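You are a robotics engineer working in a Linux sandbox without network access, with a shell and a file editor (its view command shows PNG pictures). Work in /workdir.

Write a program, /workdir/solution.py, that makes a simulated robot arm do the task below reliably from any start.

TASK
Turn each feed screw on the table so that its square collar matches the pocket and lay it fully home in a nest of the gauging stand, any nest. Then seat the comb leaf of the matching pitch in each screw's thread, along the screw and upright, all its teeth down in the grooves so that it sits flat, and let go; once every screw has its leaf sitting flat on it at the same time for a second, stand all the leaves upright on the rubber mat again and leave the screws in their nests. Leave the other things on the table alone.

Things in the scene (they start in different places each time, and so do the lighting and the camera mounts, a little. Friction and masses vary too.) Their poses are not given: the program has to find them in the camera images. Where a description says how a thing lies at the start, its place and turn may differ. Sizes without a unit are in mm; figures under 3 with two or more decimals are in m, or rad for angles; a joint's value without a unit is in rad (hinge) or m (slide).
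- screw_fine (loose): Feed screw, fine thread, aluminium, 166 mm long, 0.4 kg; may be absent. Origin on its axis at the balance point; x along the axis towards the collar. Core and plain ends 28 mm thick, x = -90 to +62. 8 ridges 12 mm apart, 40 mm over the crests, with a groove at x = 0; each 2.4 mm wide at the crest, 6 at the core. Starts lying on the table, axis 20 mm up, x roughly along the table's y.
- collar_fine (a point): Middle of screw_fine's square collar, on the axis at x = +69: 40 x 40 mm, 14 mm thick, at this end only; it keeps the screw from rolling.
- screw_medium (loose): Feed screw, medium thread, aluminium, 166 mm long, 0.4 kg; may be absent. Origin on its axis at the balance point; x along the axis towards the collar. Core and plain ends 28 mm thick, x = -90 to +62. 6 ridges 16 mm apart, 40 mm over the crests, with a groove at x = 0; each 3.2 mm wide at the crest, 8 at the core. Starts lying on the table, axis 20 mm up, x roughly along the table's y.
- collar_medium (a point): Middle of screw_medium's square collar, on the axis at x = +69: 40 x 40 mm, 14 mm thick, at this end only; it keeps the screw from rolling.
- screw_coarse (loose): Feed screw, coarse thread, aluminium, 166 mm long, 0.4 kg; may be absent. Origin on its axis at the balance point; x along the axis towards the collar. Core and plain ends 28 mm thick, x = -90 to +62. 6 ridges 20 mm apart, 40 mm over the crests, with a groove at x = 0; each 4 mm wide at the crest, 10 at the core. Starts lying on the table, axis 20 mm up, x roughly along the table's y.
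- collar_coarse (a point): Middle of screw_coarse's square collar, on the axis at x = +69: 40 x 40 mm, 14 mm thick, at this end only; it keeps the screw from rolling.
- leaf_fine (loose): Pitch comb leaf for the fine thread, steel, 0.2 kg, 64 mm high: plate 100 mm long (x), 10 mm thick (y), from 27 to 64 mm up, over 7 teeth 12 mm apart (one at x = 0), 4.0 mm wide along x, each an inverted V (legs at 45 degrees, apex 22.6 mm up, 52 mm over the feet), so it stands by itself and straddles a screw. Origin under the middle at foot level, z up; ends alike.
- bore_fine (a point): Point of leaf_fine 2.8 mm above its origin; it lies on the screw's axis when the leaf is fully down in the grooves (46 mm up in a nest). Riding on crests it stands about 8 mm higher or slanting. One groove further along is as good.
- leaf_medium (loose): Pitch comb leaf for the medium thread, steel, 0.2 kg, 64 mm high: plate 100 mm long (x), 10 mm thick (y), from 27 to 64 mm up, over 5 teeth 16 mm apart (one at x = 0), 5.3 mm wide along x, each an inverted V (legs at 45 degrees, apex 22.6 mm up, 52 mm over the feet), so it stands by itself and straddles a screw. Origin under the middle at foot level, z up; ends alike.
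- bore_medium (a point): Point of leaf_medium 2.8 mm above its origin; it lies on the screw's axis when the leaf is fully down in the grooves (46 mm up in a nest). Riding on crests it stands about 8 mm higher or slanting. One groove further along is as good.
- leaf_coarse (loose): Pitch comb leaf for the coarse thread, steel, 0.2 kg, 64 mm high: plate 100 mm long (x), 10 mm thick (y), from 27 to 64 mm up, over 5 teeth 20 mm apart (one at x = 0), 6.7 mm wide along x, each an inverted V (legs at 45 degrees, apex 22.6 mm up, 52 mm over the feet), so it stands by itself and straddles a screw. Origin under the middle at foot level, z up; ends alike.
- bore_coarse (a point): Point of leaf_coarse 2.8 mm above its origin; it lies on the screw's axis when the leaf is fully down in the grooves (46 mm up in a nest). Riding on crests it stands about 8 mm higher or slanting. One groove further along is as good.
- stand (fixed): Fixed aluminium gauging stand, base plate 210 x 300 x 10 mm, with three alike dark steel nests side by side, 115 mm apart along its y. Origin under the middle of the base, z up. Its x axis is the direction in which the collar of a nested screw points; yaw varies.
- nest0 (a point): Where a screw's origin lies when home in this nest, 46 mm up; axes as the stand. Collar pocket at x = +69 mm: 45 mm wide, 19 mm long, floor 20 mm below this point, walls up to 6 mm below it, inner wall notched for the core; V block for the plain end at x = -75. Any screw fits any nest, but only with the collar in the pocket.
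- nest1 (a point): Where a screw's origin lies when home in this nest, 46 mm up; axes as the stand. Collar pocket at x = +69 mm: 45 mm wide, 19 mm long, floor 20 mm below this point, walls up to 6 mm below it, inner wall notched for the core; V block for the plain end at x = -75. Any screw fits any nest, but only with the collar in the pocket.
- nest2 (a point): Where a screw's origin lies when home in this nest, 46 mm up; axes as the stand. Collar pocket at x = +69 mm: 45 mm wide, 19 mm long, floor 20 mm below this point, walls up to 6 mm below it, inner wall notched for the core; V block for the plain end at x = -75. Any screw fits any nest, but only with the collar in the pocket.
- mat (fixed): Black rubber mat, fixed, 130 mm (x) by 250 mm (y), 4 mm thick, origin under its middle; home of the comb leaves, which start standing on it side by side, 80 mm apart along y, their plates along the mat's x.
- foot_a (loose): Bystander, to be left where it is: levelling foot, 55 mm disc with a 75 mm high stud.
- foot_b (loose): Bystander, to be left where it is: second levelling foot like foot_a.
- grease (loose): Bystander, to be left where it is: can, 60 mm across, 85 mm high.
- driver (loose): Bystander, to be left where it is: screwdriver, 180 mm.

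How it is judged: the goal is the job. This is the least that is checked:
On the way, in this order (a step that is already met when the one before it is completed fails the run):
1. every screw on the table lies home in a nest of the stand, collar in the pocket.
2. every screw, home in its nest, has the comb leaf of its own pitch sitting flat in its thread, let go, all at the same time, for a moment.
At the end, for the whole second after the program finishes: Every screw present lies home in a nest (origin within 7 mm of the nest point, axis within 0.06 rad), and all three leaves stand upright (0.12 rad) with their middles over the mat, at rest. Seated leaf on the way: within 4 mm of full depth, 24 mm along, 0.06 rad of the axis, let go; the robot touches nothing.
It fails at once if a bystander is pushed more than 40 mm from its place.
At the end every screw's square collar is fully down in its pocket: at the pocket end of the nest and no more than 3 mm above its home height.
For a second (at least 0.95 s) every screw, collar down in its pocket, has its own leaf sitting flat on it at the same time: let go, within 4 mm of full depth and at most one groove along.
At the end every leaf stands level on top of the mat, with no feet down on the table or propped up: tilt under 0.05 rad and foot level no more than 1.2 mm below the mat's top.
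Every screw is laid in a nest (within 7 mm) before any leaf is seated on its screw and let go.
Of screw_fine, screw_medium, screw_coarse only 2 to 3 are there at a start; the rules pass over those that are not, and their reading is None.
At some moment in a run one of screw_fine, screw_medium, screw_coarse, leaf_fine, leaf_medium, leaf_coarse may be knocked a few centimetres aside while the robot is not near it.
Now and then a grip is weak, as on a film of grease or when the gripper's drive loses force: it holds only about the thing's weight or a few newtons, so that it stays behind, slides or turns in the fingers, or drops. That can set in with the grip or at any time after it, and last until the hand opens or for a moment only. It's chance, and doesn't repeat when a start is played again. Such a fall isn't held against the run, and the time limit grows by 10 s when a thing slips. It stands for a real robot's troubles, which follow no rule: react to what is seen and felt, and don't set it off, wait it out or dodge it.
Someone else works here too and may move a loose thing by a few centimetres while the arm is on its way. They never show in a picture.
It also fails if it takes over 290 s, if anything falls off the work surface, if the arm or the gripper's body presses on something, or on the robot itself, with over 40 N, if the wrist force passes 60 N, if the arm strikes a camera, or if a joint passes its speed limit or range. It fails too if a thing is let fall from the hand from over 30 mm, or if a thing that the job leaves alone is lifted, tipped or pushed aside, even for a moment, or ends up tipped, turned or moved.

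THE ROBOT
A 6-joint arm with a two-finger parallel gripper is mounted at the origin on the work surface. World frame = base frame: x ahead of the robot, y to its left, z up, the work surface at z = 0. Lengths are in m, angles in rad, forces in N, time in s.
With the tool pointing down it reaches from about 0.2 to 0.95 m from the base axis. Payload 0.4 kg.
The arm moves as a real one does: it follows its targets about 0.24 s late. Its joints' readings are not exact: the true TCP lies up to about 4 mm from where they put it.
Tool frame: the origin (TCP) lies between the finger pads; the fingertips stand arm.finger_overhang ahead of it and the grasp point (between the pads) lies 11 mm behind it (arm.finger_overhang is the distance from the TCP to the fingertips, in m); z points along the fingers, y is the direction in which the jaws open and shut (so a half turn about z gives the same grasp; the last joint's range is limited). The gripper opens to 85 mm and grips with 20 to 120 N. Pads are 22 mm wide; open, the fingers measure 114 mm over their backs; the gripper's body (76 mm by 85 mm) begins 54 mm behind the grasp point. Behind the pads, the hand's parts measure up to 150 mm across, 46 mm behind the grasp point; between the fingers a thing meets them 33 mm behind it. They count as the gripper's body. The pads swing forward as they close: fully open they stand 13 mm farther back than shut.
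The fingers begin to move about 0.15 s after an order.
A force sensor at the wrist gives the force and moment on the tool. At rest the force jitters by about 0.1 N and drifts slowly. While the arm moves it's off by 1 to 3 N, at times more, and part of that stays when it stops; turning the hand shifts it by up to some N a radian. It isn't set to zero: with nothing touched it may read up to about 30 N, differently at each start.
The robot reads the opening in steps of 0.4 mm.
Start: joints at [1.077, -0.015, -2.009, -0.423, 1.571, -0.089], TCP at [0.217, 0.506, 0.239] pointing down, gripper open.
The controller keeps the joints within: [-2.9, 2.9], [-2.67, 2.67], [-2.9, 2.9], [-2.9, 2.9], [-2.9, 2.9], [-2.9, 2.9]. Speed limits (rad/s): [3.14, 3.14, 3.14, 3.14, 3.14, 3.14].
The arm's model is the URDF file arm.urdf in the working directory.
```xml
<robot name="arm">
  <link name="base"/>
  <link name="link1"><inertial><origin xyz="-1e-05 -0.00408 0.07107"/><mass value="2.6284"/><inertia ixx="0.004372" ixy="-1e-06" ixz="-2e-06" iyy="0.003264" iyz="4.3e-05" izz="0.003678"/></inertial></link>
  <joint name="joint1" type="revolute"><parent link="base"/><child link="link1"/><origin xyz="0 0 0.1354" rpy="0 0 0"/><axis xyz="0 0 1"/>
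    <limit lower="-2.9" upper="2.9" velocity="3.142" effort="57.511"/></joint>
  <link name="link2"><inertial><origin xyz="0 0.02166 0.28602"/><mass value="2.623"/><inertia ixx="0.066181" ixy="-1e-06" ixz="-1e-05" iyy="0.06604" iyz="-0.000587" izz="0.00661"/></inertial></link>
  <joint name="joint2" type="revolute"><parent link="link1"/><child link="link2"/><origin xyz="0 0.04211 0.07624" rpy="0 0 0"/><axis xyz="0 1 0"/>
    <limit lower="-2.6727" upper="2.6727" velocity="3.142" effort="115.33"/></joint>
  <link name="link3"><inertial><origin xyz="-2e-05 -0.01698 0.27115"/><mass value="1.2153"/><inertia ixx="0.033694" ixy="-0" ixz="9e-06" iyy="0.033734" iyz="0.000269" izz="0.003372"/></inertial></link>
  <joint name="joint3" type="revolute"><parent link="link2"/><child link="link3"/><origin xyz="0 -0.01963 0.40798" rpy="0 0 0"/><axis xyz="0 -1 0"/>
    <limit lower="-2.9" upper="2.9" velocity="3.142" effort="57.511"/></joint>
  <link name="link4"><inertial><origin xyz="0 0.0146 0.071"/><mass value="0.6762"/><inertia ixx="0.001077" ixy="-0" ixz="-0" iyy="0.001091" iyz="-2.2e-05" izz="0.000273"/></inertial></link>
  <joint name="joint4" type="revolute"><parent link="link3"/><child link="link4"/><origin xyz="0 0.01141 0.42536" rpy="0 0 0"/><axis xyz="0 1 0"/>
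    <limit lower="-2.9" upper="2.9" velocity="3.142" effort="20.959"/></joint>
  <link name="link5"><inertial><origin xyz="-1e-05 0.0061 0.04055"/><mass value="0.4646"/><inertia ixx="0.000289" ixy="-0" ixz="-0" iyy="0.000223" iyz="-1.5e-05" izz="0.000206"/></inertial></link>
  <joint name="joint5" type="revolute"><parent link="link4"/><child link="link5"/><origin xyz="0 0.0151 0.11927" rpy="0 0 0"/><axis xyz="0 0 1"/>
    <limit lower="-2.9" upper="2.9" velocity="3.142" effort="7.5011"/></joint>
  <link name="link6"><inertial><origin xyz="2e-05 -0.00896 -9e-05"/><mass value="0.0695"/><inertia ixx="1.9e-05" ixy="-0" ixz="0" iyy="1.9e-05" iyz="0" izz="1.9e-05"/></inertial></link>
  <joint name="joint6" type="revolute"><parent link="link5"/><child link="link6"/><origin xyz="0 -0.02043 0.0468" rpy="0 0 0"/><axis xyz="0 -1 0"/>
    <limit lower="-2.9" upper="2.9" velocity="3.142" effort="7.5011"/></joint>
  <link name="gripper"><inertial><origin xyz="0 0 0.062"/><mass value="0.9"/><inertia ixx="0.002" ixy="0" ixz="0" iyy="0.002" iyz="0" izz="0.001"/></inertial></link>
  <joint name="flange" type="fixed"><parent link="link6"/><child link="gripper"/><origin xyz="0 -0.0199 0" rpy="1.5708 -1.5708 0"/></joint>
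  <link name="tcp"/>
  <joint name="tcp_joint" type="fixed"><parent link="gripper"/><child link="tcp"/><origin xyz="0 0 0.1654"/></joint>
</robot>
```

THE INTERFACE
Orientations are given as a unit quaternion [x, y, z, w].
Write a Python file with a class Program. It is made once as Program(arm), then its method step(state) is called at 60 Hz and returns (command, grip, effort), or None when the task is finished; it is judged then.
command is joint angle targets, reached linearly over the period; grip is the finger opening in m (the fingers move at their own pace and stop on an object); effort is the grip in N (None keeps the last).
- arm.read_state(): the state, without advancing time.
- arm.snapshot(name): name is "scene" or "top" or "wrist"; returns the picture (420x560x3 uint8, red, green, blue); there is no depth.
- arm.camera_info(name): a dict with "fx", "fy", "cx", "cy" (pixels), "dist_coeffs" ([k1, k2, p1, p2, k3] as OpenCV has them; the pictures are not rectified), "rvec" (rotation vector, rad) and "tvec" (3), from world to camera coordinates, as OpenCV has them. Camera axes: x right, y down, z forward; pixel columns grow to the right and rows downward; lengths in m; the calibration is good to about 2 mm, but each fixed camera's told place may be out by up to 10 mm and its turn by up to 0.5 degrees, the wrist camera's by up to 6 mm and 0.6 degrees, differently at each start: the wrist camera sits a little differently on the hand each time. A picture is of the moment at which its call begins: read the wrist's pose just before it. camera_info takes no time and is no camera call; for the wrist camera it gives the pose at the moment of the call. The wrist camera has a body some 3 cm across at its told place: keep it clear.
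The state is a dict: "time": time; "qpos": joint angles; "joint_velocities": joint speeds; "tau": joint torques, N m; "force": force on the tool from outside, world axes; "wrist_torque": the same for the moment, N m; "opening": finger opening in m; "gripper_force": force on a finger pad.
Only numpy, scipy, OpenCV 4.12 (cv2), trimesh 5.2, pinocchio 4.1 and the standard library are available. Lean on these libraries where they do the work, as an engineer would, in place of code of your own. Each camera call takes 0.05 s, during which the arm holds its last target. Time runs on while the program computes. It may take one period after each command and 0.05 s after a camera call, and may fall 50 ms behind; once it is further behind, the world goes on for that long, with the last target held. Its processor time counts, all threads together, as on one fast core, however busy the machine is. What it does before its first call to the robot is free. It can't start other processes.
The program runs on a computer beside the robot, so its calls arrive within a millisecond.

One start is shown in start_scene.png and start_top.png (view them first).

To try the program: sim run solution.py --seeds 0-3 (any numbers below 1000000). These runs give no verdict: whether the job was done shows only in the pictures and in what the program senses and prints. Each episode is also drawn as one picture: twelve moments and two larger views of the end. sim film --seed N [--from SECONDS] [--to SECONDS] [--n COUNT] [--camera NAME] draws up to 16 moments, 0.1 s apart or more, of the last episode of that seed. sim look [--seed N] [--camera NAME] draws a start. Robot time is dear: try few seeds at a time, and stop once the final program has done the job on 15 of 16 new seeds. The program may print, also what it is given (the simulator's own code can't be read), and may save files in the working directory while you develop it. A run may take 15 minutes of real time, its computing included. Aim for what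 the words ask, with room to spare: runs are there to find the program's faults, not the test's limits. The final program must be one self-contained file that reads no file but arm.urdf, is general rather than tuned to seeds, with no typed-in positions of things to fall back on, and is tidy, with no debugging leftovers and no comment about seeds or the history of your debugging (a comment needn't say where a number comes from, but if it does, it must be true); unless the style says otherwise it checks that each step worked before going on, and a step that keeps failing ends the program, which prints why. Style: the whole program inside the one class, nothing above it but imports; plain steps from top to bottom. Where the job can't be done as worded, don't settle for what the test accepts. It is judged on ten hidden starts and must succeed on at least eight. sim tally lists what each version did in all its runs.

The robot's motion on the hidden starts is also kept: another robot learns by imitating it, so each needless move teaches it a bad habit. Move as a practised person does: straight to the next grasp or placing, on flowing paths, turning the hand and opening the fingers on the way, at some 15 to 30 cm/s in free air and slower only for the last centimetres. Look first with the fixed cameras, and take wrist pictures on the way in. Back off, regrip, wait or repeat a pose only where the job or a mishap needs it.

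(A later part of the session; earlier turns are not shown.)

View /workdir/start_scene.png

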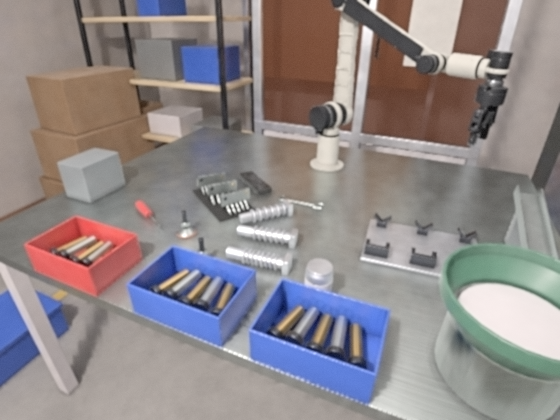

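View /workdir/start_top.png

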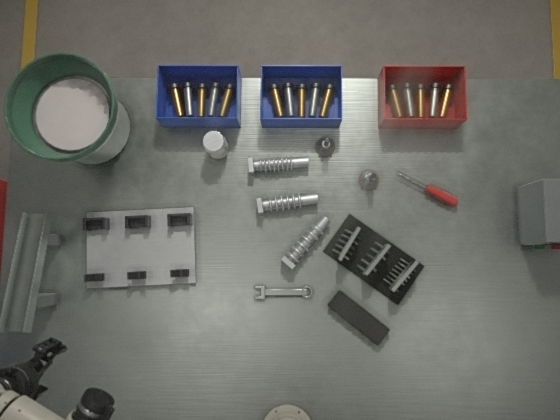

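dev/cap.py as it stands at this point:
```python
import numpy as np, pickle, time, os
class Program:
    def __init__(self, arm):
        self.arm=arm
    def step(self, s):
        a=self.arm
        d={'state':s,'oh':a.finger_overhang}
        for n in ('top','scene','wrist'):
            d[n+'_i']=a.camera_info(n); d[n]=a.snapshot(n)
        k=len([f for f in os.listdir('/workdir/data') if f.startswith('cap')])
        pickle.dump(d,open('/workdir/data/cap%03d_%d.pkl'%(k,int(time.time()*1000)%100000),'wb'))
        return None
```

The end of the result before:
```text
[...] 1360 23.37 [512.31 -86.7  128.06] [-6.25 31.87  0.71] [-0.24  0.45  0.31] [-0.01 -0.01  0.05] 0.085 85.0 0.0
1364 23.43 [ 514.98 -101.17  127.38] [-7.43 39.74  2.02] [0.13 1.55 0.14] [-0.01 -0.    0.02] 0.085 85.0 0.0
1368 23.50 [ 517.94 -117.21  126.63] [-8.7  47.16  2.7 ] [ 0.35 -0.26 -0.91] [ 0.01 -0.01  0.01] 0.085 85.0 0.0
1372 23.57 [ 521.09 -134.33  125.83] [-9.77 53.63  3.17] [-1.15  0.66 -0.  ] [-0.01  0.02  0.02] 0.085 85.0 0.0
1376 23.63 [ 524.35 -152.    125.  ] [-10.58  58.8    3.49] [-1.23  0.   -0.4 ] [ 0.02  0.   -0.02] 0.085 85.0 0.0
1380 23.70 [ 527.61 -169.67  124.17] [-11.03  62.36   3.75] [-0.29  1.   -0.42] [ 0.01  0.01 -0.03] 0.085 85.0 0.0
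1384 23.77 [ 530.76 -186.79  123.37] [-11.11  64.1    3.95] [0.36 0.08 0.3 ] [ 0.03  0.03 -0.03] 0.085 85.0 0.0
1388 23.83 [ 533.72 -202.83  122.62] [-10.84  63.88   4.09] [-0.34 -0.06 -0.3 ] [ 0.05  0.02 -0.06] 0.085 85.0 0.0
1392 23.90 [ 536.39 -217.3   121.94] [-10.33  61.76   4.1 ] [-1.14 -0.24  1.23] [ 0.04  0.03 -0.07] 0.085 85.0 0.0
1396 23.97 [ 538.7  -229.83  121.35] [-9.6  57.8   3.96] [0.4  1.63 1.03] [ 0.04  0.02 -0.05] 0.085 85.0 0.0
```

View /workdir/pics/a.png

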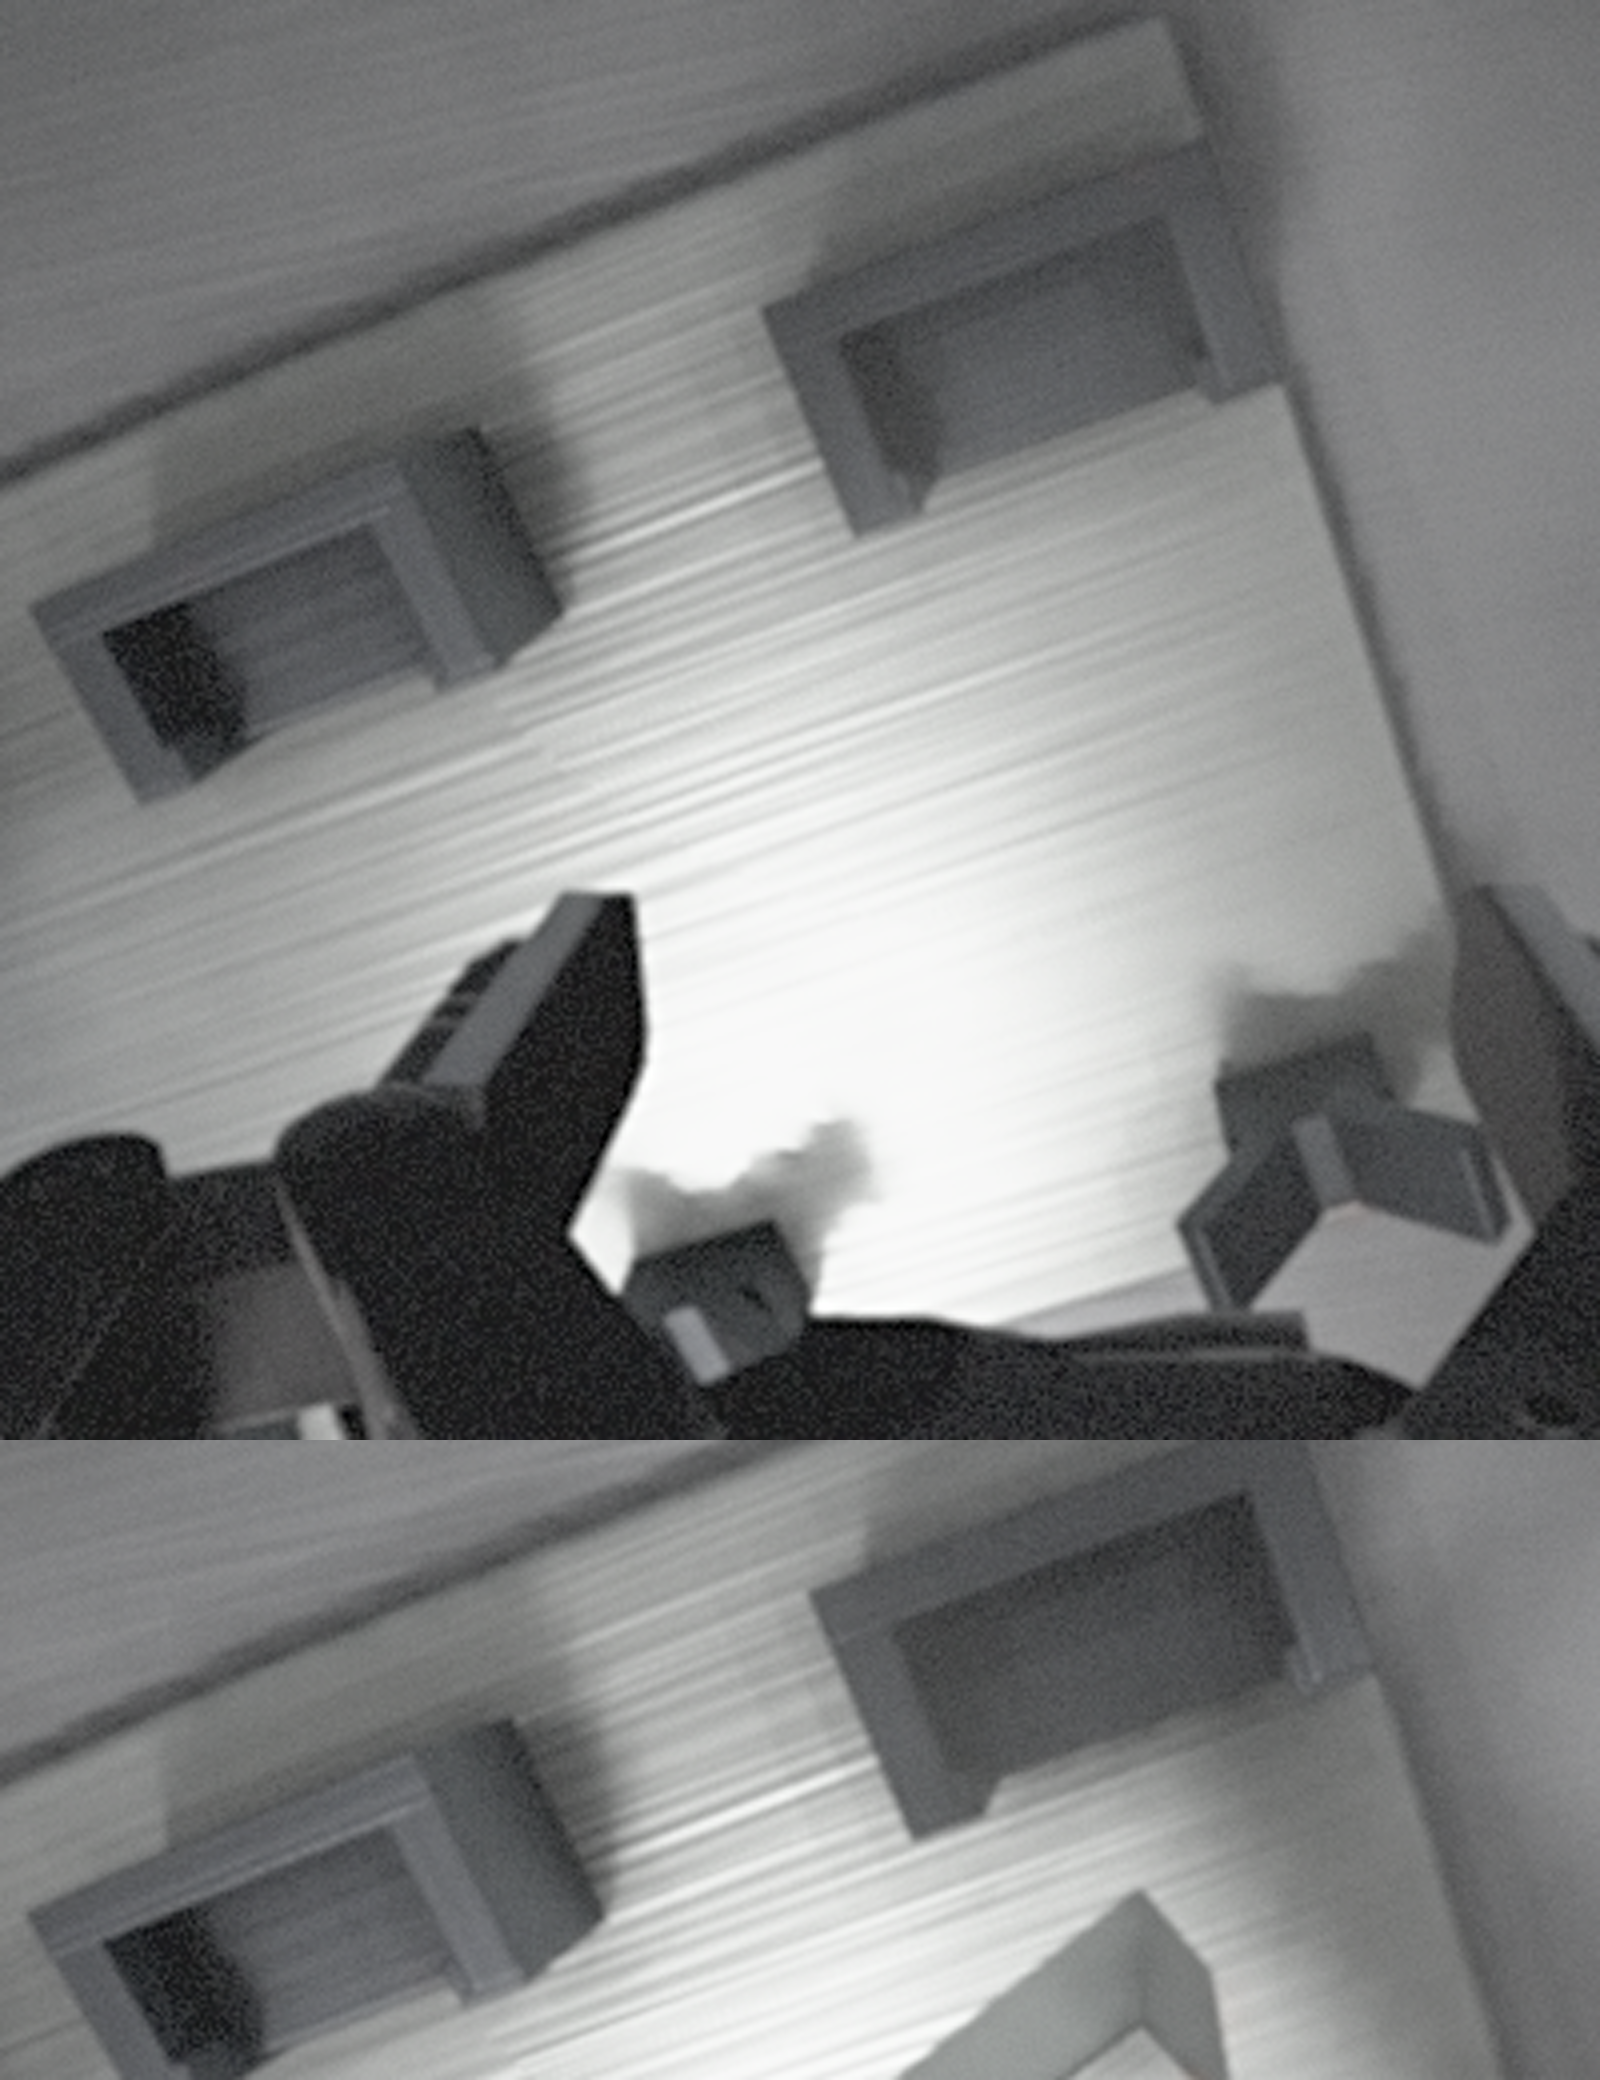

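```bash
cd /workdir; cat > dev/d.py <<'E'
import pickle,cv2,numpy as np
log,pics=pickle.load(open('data/probe.pkl','rb'))
z=lambda k,a,b,s=3:cv2.resize((255*(pics[k][4][a:a+220,b:b+260,::-1]/255)**.8).astype('u1'),None,fx=s,fy=s,interpolation=cv2.INTER_CUBIC)
cv2.imwrite('pics/a.png',np.vstack([np.hstack([z(9,170,220),z(8,50,300)]),np.hstack([z(6,200,220),z(5,20,300)])]))
E
python3 dev/d.py; rm data/cap*; cat > dev/cap.py <<'E'
import pickle, time
class Program:
    def __init__(self, arm):
        self.arm=arm
    def step(self, s):
        a=self.arm
        d={'state':s}
        for n in ('top','scene','wrist'):
            d[n+'_i']=a.camera_info(n); d[n]=a.snapshot(n)
        k=int(abs(d['top_i']['tvec'][0])*1e8)
        pickle.dump(d,open('/workdir/data/tmp%d.pkl'%k,'wb')); print('ID',k)
        return None
E
sim run dev/cap.py --seeds 0-39 | awk '/^seed/{s=$2+0} /ID/{printf "mv data/tmp%s.pkl data/cap%03d.pkl\n",$2,s}' | sh; ls data | wc -l
```

View /workdir/pics/a.png

```text
41
```

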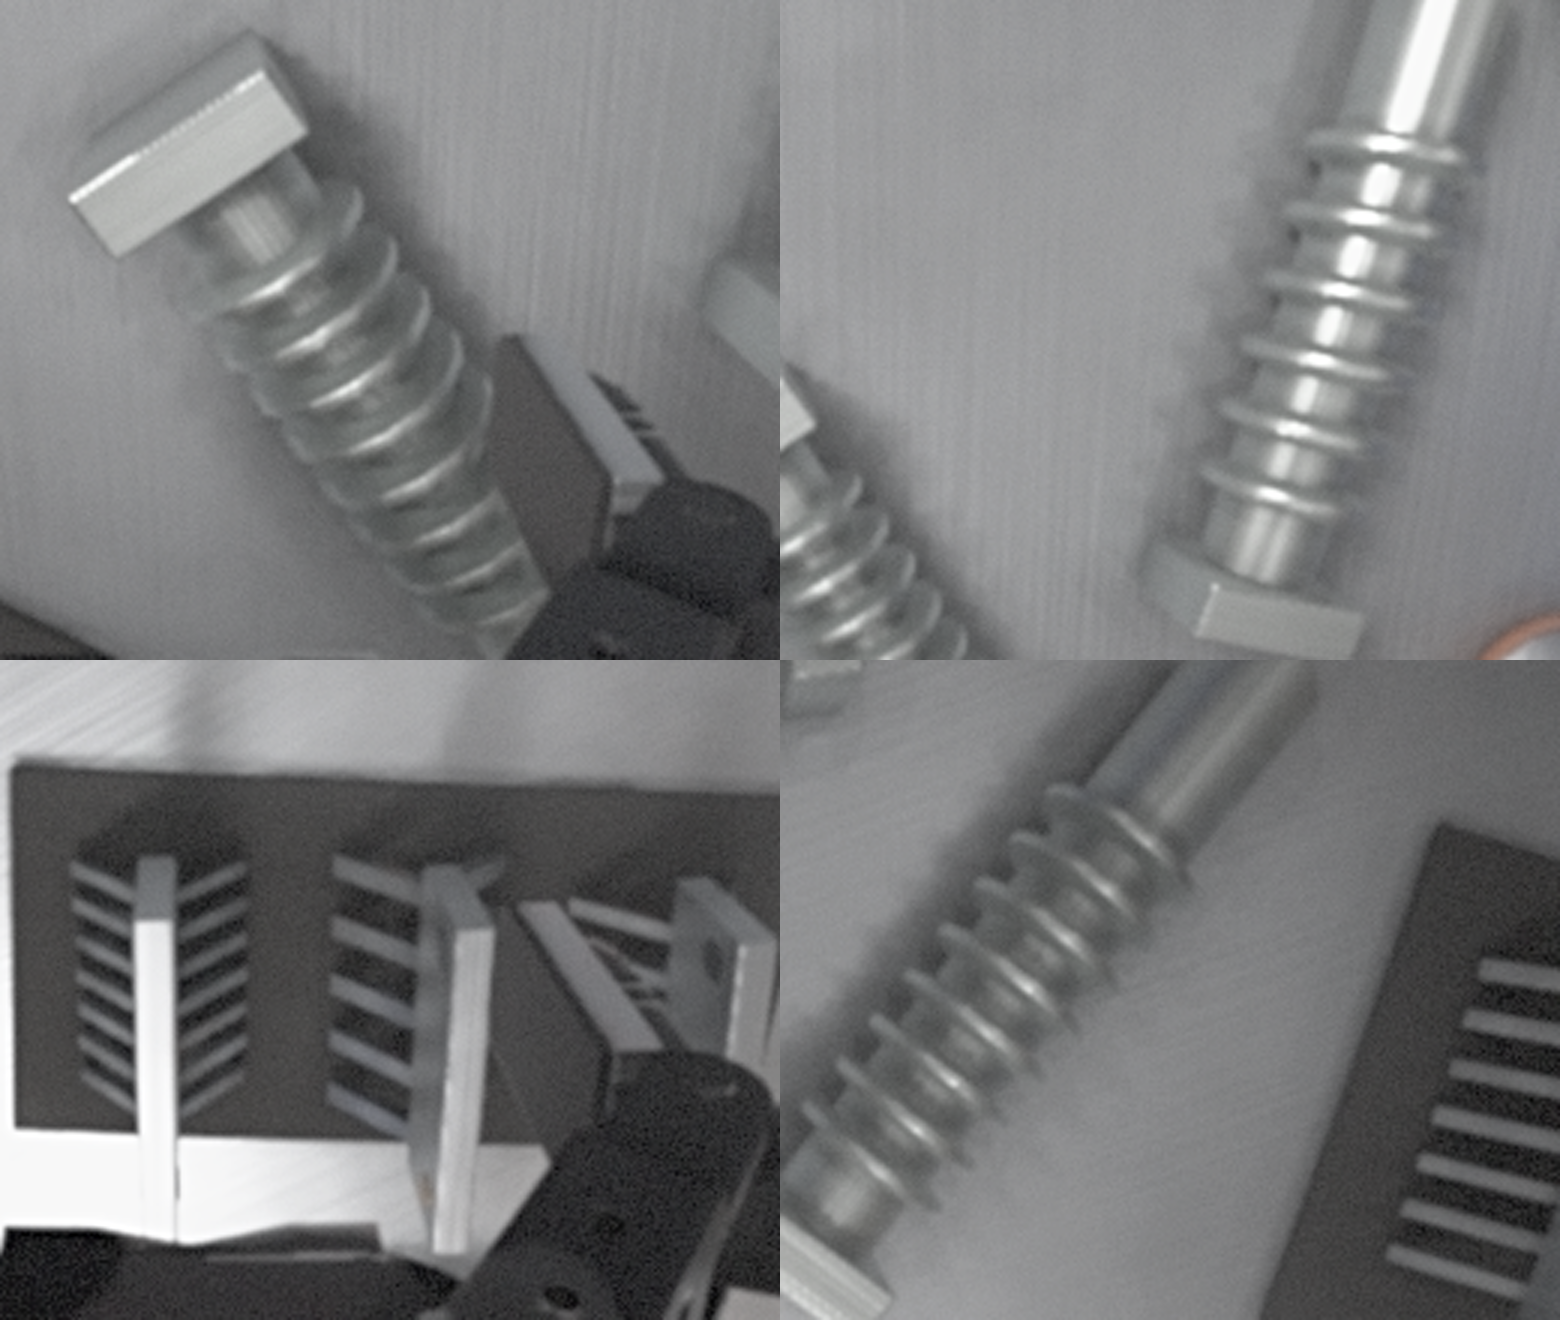

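```bash
cd /workdir; cat > dev/head.py <<'E'
import itertools
import time
from types import SimpleNamespace

import cv2
import numpy as np
import pinocchio as pin
from scipy import fft
from scipy.spatial.transform import Rotation


class Program:
E
cat > dev/vision.py <<'E'
    # ------------------------------------------------------------------ shapes
    # A shape is a set of short edge pieces (place, direction, and the side that looks brighter
    # where that is known) and a test for being inside it. Shapes are described in mm.

    @staticmethod
    def line(points, bright=(0, 0, 0), step=3.0):
        """Edge pieces along a polyline; a row is place, direction, bright side, outline radius."""
        rows = []
        for a, b in itertools.pairwise(np.array(points, float)):
            length = np.linalg.norm(b - a)
            count = max(1, round(length / step))
            rows += [[*(a + (b - a) * (k + 0.5) / count), *((b - a) / length), *bright, 0]
                     for k in range(count)]
        return rows

    def box(self, low, high, step=3.0):
        corners = list(itertools.product(*zip(low, high)))
        return [row for a, b in itertools.combinations(corners, 2)
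                if np.count_nonzero(np.subtract(a, b)) == 1 for row in self.line([a, b], step=step)]

    @staticmethod
    def ring(x, radius, count, bright=0):
        return [[x, radius * np.cos(a), radius * np.sin(a), 0, -np.sin(a), np.cos(a), bright, 0, 0, 0]
                for a in (np.arange(count) + 0.5) * 2 * np.pi / count]

    @staticmethod
    def shape(rows, inside, level, reach):
        """level: height of the most telling edges; reach: how far the shape can hide its own edges."""
        rows = np.array(rows, float)
        return SimpleNamespace(place=rows[:, :3] / 1000, along=rows[:, 3:6], bright=rows[:, 6:9],
                               radius=rows[:, 9] / 1000, inside=inside, level=level / 1000,
                               reach=reach / 1000)

    def screw_shape(self, pitch, count):
        ridges = (np.arange(count) - (count - 1) / 2) * pitch
        rows = self.box((62, -20, -20), (76, 20, 20), 2.5) + self.ring(-90, 14, 36)
        for x in ridges:
            rows += self.ring(x - pitch / 10, 20, 20, 1) + self.ring(x + pitch / 10, 20, 20, -1)
        for x in np.arange(-88.5, 62, 3.0):
            if np.abs(x - ridges).min() > pitch / 4:
                rows += [[x, 0, 0, 1, 0, 0, 0, 0, 0, side] for side in (-14, 14)]

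        def inside(x, y, z):
            off = np.abs(x - (np.clip(np.floor(x / pitch), -count / 2, count / 2 - 1) + 0.5) * pitch)
            radius = 13.3 + 6 * np.clip((pitch / 4 - 0.5 - off) / (0.15 * pitch), 0, 1)
            return ((y * y + z * z < radius * radius) & (x > -89.5) & (x < 63)
                    | (np.abs(x - 69) < 6.6) & (np.maximum(np.abs(y), np.abs(z)) < 19.6))
        return self.shape(rows, inside, 12, 60)

    def leaf_shape(self, pitch, count):
        rows = self.box((-50, -5, 27), (50, 5, 64), 4.0)
        for tooth, side, face in itertools.product(np.arange(count) - count // 2, (-1, 1), (-1, 1)):
            x = (tooth + face / 6) * pitch
            rows += self.line([(x, side * 5, 24.4), (x, side * 26, 3.4)], step=5.0)
            rows += self.line([(x, side * 26, 3.4), (tooth * pitch, side * 26, 3.4)])

        def inside(x, y, z):
            y = np.abs(y)
            off = np.abs(x - np.clip(np.round(x / pitch), -(count // 2), count // 2) * pitch)
            return ((np.abs(x) < 49.6) & (y < 4.6) & (np.abs(z - 45.5) < 18.1)
                    | (off < pitch / 6 - 0.4) & (np.abs(z + y - 26) < 2.9) & (y - z < 22))
        return self.shape(rows, inside, 30, 70)

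    def stand_shape(self):
        rows = self.line([(-105, -150, 10), (105, -150, 10), (105, 150, 10), (-105, 150, 10),
                          (-105, -150, 10)], step=12.0)
        for y in self.NESTS:
            rows += self.line([(86.5, y - 30.5, 40), (86.5, y + 30.5, 40)])
            rows += self.line([(78.5, y - 22.5, 40), (78.5, y + 22.5, 40)])
            rows += self.line([(59.5, y - 19, 26), (59.5, y + 19, 26)])
            for s in (-1, 1):
                rows += self.line([(86.5, y + s * 30.5, 40), (55.5, y + s * 30.5, 40), (55.5, y + s * 20, 40)])
                rows += self.line([(78.5, y + s * 22.5, 40), (59.5, y + s * 22.5, 40)])
                rows += self.line([(-83, y + s * 25, 45.5), (-67, y + s * 25, 45.5)])
                for x in (-83, -67):
                    rows += self.line([(x, y + s * 2, 28.2), (x, y + s * 22, 48.2)], step=4.0)

        def inside(x, y, z):
            y = np.abs(y - np.clip(np.round(y / 115), -1, 1) * 115)
            return (np.abs(x - 71) < 15) & (y < 30) & (z < 39.5) & ((y > 23) | (x > 79))
        return self.shape(rows, inside, 35, 30)

    def mat_shape(self):
        rows = []
        for s in (-1, 1):
            rows += self.line([(s * 65, -125, 4), (s * 65, 125, 4)], (s, 0, 0), 5.0)
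            rows += self.line([(-65, s * 125, 4), (65, s * 125, 4)], (0, s, 0), 5.0)
        return self.shape(rows, None, 4, 0)

    def pads_shape(self):
        """The outline of the fully open finger pads as the wrist camera sees it, in the tool frame."""
        rows, tip = [], self.arm.finger_overhang * 1000 - 13
        for s in (-1, 1):
            inner, outer = s * 42.7, s * 49.2
            rows += self.line([(11, outer, tip), (11, inner, tip)], (0, 0, 1), 0.7)
            rows += self.line([(11, inner, tip), (-11, inner, tip)], (0, -s, 0), 1.0)
            rows += self.line([(-11, inner, tip), (-11, inner, tip - 25)], (0, -s, 0), 1.5)
            rows += self.line([(11, inner, tip), (11, inner, tip - 33)], (0, s, 0), 1.5)
        return self.shape(rows, None, 0, 0)

    # ------------------------------------------------------------------ seeing

    def breathe(self):
        """Hand control back to the arm whenever a computation has used up its share of the period."""
        if time.process_time() > self.deadline:
            yield

    def picture(self, camera):
        state = self.arm.read_state()
        info = self.arm.camera_info(camera)
        image = self.arm.snapshot(camera)
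        view = self.make_view(camera, state, info, image)
        self.deadline = time.process_time() + 0.025
        return view

    def make_view(self, camera, state, info, image):
        eye = np.linalg.inv(pin.SE3(cv2.Rodrigues(np.array(info["rvec"], float))[0],
                                    np.array(info["tvec"], float)).homogeneous)
        hand = self.tool_pose(state["qpos"])
        view = SimpleNamespace(info=info, hand=hand, image=image, free=np.ones(image.shape[:2], np.uint8))
        if camera == "wrist":
            view.eye = hand @ self.mount_fix @ np.linalg.inv(hand) @ eye
            self.mask_hand(view, state["opening"])
        else:
            view.eye = self.camera_fix[camera] @ eye
        view.gray = np.log(cv2.cvtColor(image, cv2.COLOR_RGB2GRAY).astype(np.float32) + 40)
        view.slope = self.slopes(view.gray, 0.8 if camera == "wrist" else 0.5, 4.0)
        return view

    def mask_hand(self, view, opening):
        half, tip = opening / 2, self.fingertip(opening)
        solids = [[(x, y, z) for x in (-0.038, 0.038) for y in (-0.045, 0.045) for z in (-0.095, -0.1)],
                  [(x, y, -0.07) for x in (-0.1, 0.015) for y in (-0.06, 0.06)]][1:]
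        for s in (-1, 1):
            solids.append([(x, s * (half + y), tip + z) for x in (-0.012, 0.012)
                           for y, z in ((-0.001, 0.001), (0.009, 0.001), (0.016, -0.04), (-0.001, -0.04))])
            solids.append([(x, s * y, z) for x in (-0.02, 0.02) for y, z in (
                (half, tip - 0.04), (half + 0.028, tip - 0.038), (0.075, -0.075), (0.012, -0.08))])
        for corners in solids:
            pixels = self.project(view, self.apply(view.hand, np.array(corners)))
            cv2.fillConvexPoly(view.free, cv2.convexHull(pixels.astype(np.int32)), 0)

    def fingertip(self, opening):
        """How far the fingertips stand ahead of the TCP: the pads swing back as they open."""
        return self.arm.finger_overhang - 0.013 * (opening / 0.085) ** 2.5

    @staticmethod
    def slopes(gray, blur, reach):
        """Brightness gradient, evened out so that faint and strong edges count nearly alike."""
        smooth = cv2.GaussianBlur(gray, (0, 0), blur)
        gx, gy = (cv2.Scharr(smooth, cv2.CV_32F, dx, 1 - dx, scale=1 / 32) for dx in (1, 0))
        scale = 1 / (np.sqrt(cv2.GaussianBlur(gx * gx + gy * gy, (0, 0), reach)) + 0.015)
        return cv2.merge([gx * scale, gy * scale])

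    @staticmethod
    def project(view, points):
        local = (points - view.eye[:3, 3]) @ view.eye[:3, :3]
        flat = local[..., :2] / np.maximum(local[..., 2:], 0.01)
        k1, k2, _, _, k3 = view.info["dist_coeffs"]
        r2 = np.minimum((flat * flat).sum(-1, keepdims=True), 2.0)
        flat = flat * (1 + r2 * (k1 + r2 * (k2 + r2 * k3)))
        return flat * (view.info["fx"], view.info["fy"]) + (view.info["cx"], view.info["cy"])

    def hidden(self, shape, pose, points, eye, reach):
        """Which of the world points the shape hides from the eye."""
        start = (self.apply(np.linalg.inv(pose), points) * 1000).astype(np.float32)
        rays = (self.apply(np.linalg.inv(pose), eye) * 1000).astype(np.float32) - start
        rays /= np.linalg.norm(rays, axis=1, keepdims=True)
        steps = np.arange(1.5, reach * 1000, 2.0, dtype=np.float32)
        return shape.inside(*(start[:, k, None] + rays[:, k, None] * steps for k in range(3))).any(1)

    def edges(self, shape, pose, eye):
        """Place, direction and bright side, in the world, of the edge pieces that face the eye."""
        turn = pose[:3, :3]
        place, along, bright = self.apply(pose, shape.place), shape.along @ turn.T, shape.bright @ turn.T
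        side = np.cross(turn[:, 0], eye - pose[:3, 3])
        place = place + shape.radius[:, None] * side / np.linalg.norm(side)
        if shape.inside is None:
            return place, along, bright
        keep = ~self.hidden(shape, pose, place, eye, shape.reach)
        return place[keep], along[keep], bright[keep]

    def profiles(self, view, shape, pose, span, covers):
        """Edge strength across each visible edge piece, from -span to span pixels in half pixels,
        and how far each piece moves across for a shift or turn of the shape along its own axes."""
        eye = view.eye[:3, 3]
        place, along, bright = self.edges(shape, pose, eye)
        pixel = self.project(view, place)
        keep = ((pixel > 3) & (pixel < np.array(view.free.shape[::-1]) - 4)).all(1)
        keep[keep] = view.free[tuple(pixel[keep, ::-1].astype(int).T)] > 0
        for cover, where in covers:
            keep[keep] = ~self.hidden(cover, where, place[keep], eye, 0.1)
        place, along, bright, pixel = place[keep], along[keep], bright[keep], pixel[keep]
        if len(place) < 20:
            return None
        flow = (self.project(view, place[:, None] + 1e-5 * np.eye(3)) - pixel[:, None]) / 1e-5
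        tangent = np.einsum("nk,nki->ni", along, flow)
        tangent /= np.linalg.norm(tangent, axis=1, keepdims=True) + 1e-9
        normal = tangent[:, ::-1] * (1, -1)
        across = np.einsum("nki,ni->nk", flow, normal)
        sign = np.sign((across * bright).sum(1))[:, None]
        jacobian = np.hstack([across @ pose[:3, :3], np.cross(place - pose[:3, 3], across) @ pose[:3, :3]])
        offsets = np.arange(-span, span + 0.25, 0.5)
        grid = (pixel[:, None] + offsets[:, None] * normal[:, None]).astype(np.float32)
        slope = cv2.remap(view.slope, grid, None, cv2.INTER_LINEAR)
        rise, stray = (np.einsum("nli,ni->nl", slope, axis) for axis in (normal, tangent))
        strength = np.maximum(np.where(sign == 0, np.abs(rise), sign * rise) - 0.7 * np.abs(stray), 0)
        return SimpleNamespace(offsets=offsets, strength=strength, jacobian=jacobian, share=keep.mean())

    def fit(self, view, shape, prior, spread, covers=(), widths=(3.0, 1.6, 1.0), start=None):
        """Pull the shape's edges onto those in the picture. spread is the uncertainty of the prior
        pose along and about its own axes. The result's score is the mean edge strength reached."""
        pose = prior if start is None else start
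        stiffness = 1 / np.square(spread)
        for width in widths:
            yield from self.breathe()
            edge = self.profiles(view, shape, pose, 3 * width + 2, covers)
            if edge is None:
                return SimpleNamespace(pose=prior, score=0.0, share=0.0)
            away, step, power = self.difference(prior, pose), np.zeros(6), edge.strength ** 3
            for _ in range(6):
                miss = edge.offsets - (edge.jacobian @ step)[:, None]
                pull = power * np.exp(-0.5 * (miss / width) ** 2)
                total = pull.sum(1) + 1e-9
                weight = 0.3 * total / (total + 0.5) / width
                weighted = edge.jacobian.T * weight
                step += np.linalg.solve(weighted @ edge.jacobian + np.diag(stiffness),
                                        weighted @ ((pull * miss).sum(1) / total) - stiffness * (away + step))
            pose = self.nudge(pose, step)
        near = np.abs(edge.offsets - (edge.jacobian @ step)[:, None]) < 0.6
        score = (edge.strength * near).sum() / max(near.sum(), 1)
        return SimpleNamespace(pose=pose, score=score, share=edge.share)

    def search(self, view, shape, guess, extent, yaws, cell, count=1):
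        """Slide and turn the shape's edges over a level plane around the guess; the best poses."""
        eye, level = view.eye[:3, 3], guess[2, 3] + shape.level
        size = np.linalg.norm(shape.place[:, :2], axis=1).max() + 0.02
        cells = [fft.next_fast_len(int(2 * (e + size) / cell)) for e in extent]
        axes = [guess[k, 3] + (np.arange(n) - n // 2) * cell for k, n in enumerate(cells)]
        plane = np.stack(np.broadcast_arrays(axes[0][:, None], axes[1][None, :], level), -1)
        grid = self.project(view, plane).astype(np.float32)
        shrink = cell * view.info["fx"] / abs(eye[2] - level)
        gray = cv2.GaussianBlur(view.gray, (0, 0), 0.4 * shrink) if shrink > 1.2 else view.gray
        slope = self.slopes(cv2.remap(gray, grid, None, cv2.INTER_LINEAR, borderMode=cv2.BORDER_REPLICATE), 0.5, 4.0)
        free = cv2.erode(cv2.remap(view.free, grid, None, cv2.INTER_NEAREST), None)
        field = ((slope[..., 1] + 1j * slope[..., 0]) * free).astype(np.complex64)
        spectra = fft.fft2(field), fft.fft2(field * field / (np.abs(field) + 1e-6))
        shifts = [np.arange(-int(e / cell), int(e / cell) + 1) for e in extent]
        best = np.full([len(s) for s in shifts], -np.inf)
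        best_yaw = np.zeros(best.shape)
        for k, yaw in enumerate(yaws):
            yield from self.breathe()
            pose = self.turned(guess, yaw)
            if k % 4 == 0:
                seen, seen_yaw = self.edges(shape, self.turned(guess, yaws[min(k + 1, len(yaws) - 1)]), eye), yaws[min(k + 1, len(yaws) - 1)]
            turn = self.frame(yaw=yaw - seen_yaw)[:3, :3]
            place, along, bright = (seen[0] - pose[:3, 3]) @ turn.T + pose[:3, 3], seen[1] @ turn.T, seen[2] @ turn.T
            spot, ahead, lit = (eye[:2] + (p[:, :2] - eye[:2]) * (level - eye[2]) / (p[:, 2:] - eye[2])
                                for p in (place, place + 1e-4 * along, place + 1e-4 * bright))
            normal = (ahead - spot) @ (1j, -1) / 1e-4
            normal /= np.maximum(np.abs(normal), 0.7)
            sign = np.sign(((lit - spot) @ (1, 1j) * normal.conj()).real)
            index = tuple((np.round((spot - guess[:2, 3]) / cell).astype(int) + np.array(cells) // 2).T % np.array(cells)[:, None])
            product = 0
            for spectrum, values in zip(spectra, (sign * normal, (sign == 0) * normal ** 2)):
                if values.any():
                    stencil = np.zeros(cells, np.complex64)
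                    np.add.at(stencil, index, values)
                    product = product + spectrum * fft.fft2(stencil).conj()
            score = fft.ifft2(product).real[np.ix_(*shifts)] / len(place)
            best_yaw[score > best] = yaw
            best = np.maximum(best, score)
        found = []
        for _ in range(count):
            i, j = np.unravel_index(best.argmax(), best.shape)
            pose = self.turned(guess, best_yaw[i, j])
            pose[:2, 3] += shifts[0][i] * cell, shifts[1][j] * cell
            found.append(SimpleNamespace(pose=pose, score=best[i, j]))
            best[np.hypot(*np.ix_(shifts[0] - shifts[0][i], shifts[1] - shifts[1][j])) * cell < 0.03] = -np.inf
        return found

    # ------------------------------------------------------------------ geometry

    @staticmethod
    def frame(x=0.0, y=0.0, z=0.0, yaw=0.0, pitch=0.0, roll=0.0):
        return pin.SE3(pin.rpy.rpyToMatrix(roll, pitch, yaw), np.array([x, y, z], float)).homogeneous

    @staticmethod
    def apply(pose, points):
        return points @ pose[:3, :3].T + pose[:3, 3]

    def turned(self, pose, yaw):
        """The pose turned about the vertical through its origin."""
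        result = self.frame(yaw=yaw) @ pose
        result[:3, 3] = pose[:3, 3]
        return result

    @staticmethod
    def nudge(pose, step):
        return pose @ pin.SE3(pin.exp3(step[3:]), step[:3]).homogeneous

    @staticmethod
    def difference(a, b):
        """Shift and turn from pose a to pose b, along a's axes."""
        relative = np.linalg.inv(a) @ b
        return np.r_[relative[:3, 3], pin.log3(relative[:3, :3])]

    def tool_pose(self, joints):
        pin.framesForwardKinematics(self.model, self.data, np.asarray(joints))
        return self.data.oMf[self.tcp].homogeneous
E
cat > dev/tv.py <<'E'
import pickle,glob,sys
src=open('/workdir/dev/head.py').read()+open('/workdir/dev/vision.py').read()
exec(src)
np.set_printoptions(precision=2,suppress=True,linewidth=200); cv2.setNumThreads(1)
P=Program();P.NESTS=(-115,0,115);P.arm=SimpleNamespace(finger_overhang=.008);P.deadline=1e9
P.model=pin.buildModelFromUrdf('arm.urdf');P.data=P.model.createData();P.tcp=P.model.getFrameId('tcp')
P.mount_fix=np.eye(4);P.camera_fix={'top':np.eye(4),'scene':np.eye(4)}
S={'f':P.screw_shape(12,8),'m':P.screw_shape(16,6),'c':P.screw_shape(20,6)}
L={'f':P.leaf_shape(12,7),'m':P.leaf_shape(16,5),'c':P.leaf_shape(20,5)}
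stand,mat,pads=P.stand_shape(),P.mat_shape(),P.pads_shape()
def run(g):
    try:
        while 1: next(g)
    except StopIteration as e: return e.value
def draw(view,items,s=3,mask=False):
    im=cv2.resize((255*(view.image[:,:,::-1]/255)**.75).astype('u1'),None,fx=s,fy=s,interpolation=cv2.INTER_CUBIC)
    if mask: im[cv2.resize(view.free,None,fx=s,fy=s,interpolation=0)==0,0]=120
    for sh,pose in items:
        for u in (P.project(view,P.edges(sh,pose,view.eye[:3,3])[0])+.5)*s-.5: cv2.circle(im,tuple(np.round(u).astype(int).tolist()),1,(0,0,255),-1)
    return im
yaw=lambda T:np.arctan2(T[1,0],T[0,0])
E
cat > dev/t1.py <<'E'
exec(open('dev/tv.py').read())
ims=[];D=[]
for k,f in enumerate(sorted(glob.glob('data/cap*'))):
    d=pickle.load(open(f,'rb'));v=P.make_view('wrist',d['state'],d['wrist_i'],d['wrist']);v.free[:]=1
    sp=[.004]*3+[.006]*3
    r=max((run(P.fit(v,pads,v.hand,sp,widths=(4,2,1,1),start=P.nudge(v.hand,np.array([a,b,0,0,0,0])))) for a in(-.004,0,.004) for b in (-.004,0,.004)),key=lambda r:r.score)
    D.append(P.difference(v.hand,r.pose)*1000);print(k,D[-1],round(r.score,2))
    if k<4: ims.append(draw(v,[(pads,r.pose)],5)[1350:1800,600:2250])
print(np.mean(D,0),np.std(D,0))
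cv2.imwrite('pics/a.png',np.vstack(ims))
E
python3 dev/t1.py
```

View /workdir/pics/a.png

```text
0 [-0.06  3.45 -2.24  5.38 -1.27 -2.41] 1.02
1 [ 0.87 -2.48 -1.79  3.34 -1.29 -1.34] 1.13
2 [-1.74  2.3  -0.02 -8.83 -0.26  0.24] 1.07
3 [ 3.29  1.7  -3.3  -3.98 -0.9  -1.66] 1.08
4 [ 4.5   1.54  3.75  2.16 -1.53 -2.84] 1.05
5 [ 6.86  2.94  2.07  1.33 -1.51  1.56] 1.04
6 [ 3.13  3.27 -5.06  2.22 -1.45 -1.83] 1.11
7 [ 3.   -0.11 -2.3  -3.34 -1.41 -2.49] 1.09
8 [ 1.84 -0.57 -2.44 -3.37 -1.03  1.96] 1.19
9 [ 3.01  3.91 -1.89 -0.25 -0.9   0.42] 1.03
10 [-0.32 -2.17  1.78  2.91 -0.81 -2.08] 1.18
11 [-1.39  3.03  0.74 -2.84 -0.61  1.77] 1.18
12 [ 5.18  1.19 -4.61 -2.12 -1.05 -0.14] 1.17
13 [ 2.84  4.51 -3.29 -4.71 -1.14  1.  ] 1.11
14 [ 0.62  2.92 -1.71 -0.5  -1.73 -0.15] 1.03
15 [ 4.26 -3.79 -4.22  1.3  -2.36 -0.59] 0.98
16 [ 0.35  0.61 -3.94 -2.69 -1.6   0.29] 0.96
17 [ 6.38  0.5  -4.21  0.14 -1.46  2.19] 1.02
18 [-0.09  2.27 -4.92  0.59 -1.41  0.7 ] 1.15
19 [ 1.78 -1.43 -1.03 -4.43 -0.65  1.51] 1.12
20 [ 3.59  1.8  -3.09 -0.03 -1.65 -1.48] 1.11
21 [ 4.86  1.7  -2.1  -7.07 -1.29  0.29] 1.03
22 [ 0.88  2.29  1.   -3.71 -0.67 -2.  ] 1.09
23 [ 1.87  2.11 -5.73 -5.33 -1.59  1.2 ] 1.1
24 [ 7.1  -2.96  1.3  -2.63 -0.71 -2.34] 1.09
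25 [ 0.6  -2.11 -1.38  1.18 -0.73 -1.83] 1.15
26 [-1.19  0.21 -2.5   1.16 -1.2   1.19] 1.11
27 [ 3.34  4.99  0.93 -5.34 -0.97  0.44] 1.18
28 [ 5.57 -1.04  1.42 -3.48 -0.78  0.67] 1.09
29 [-0.14  2.12 -3.63 -2.24 -0.72 -4.47] 1.05
30 [-0.2   1.76  1.42 -0.87 -0.31 -1.98] 1.15
31 [ 6.18  5.53 -1.79 -3.76 -1.    3.61] 1.18
32 [ 3.35  0.72 -3.32 -1.12 -1.13  1.69] 1.04
33 [ 8.29  1.62 -0.03 -1.35 -0.95  2.12] 1.18
34 [-0.35 -0.82 -1.53 -4.32 -1.25  0.11] 1.08
35 [-0.41  2.58  2.92  4.23 -0.79 -2.47] 1.12
36 [ 3.54  3.71  1.83 -1.75 -1.   -1.06] 1.15
37 [ 1.09  0.04  3.23  2.21 -0.64  1.18] 1.06
38 [ 0.44  2.58 -2.31 -3.07 -1.53  1.5 ] 1.03
39 [ 5.37  4.15 -0.87 -2.6  -1.53 -0.79] 1.1
[ 2.45  1.37 -1.32 -1.44 -1.12 -0.21] [2.59 2.22 2.47 3.1  0.42 1.76]
```

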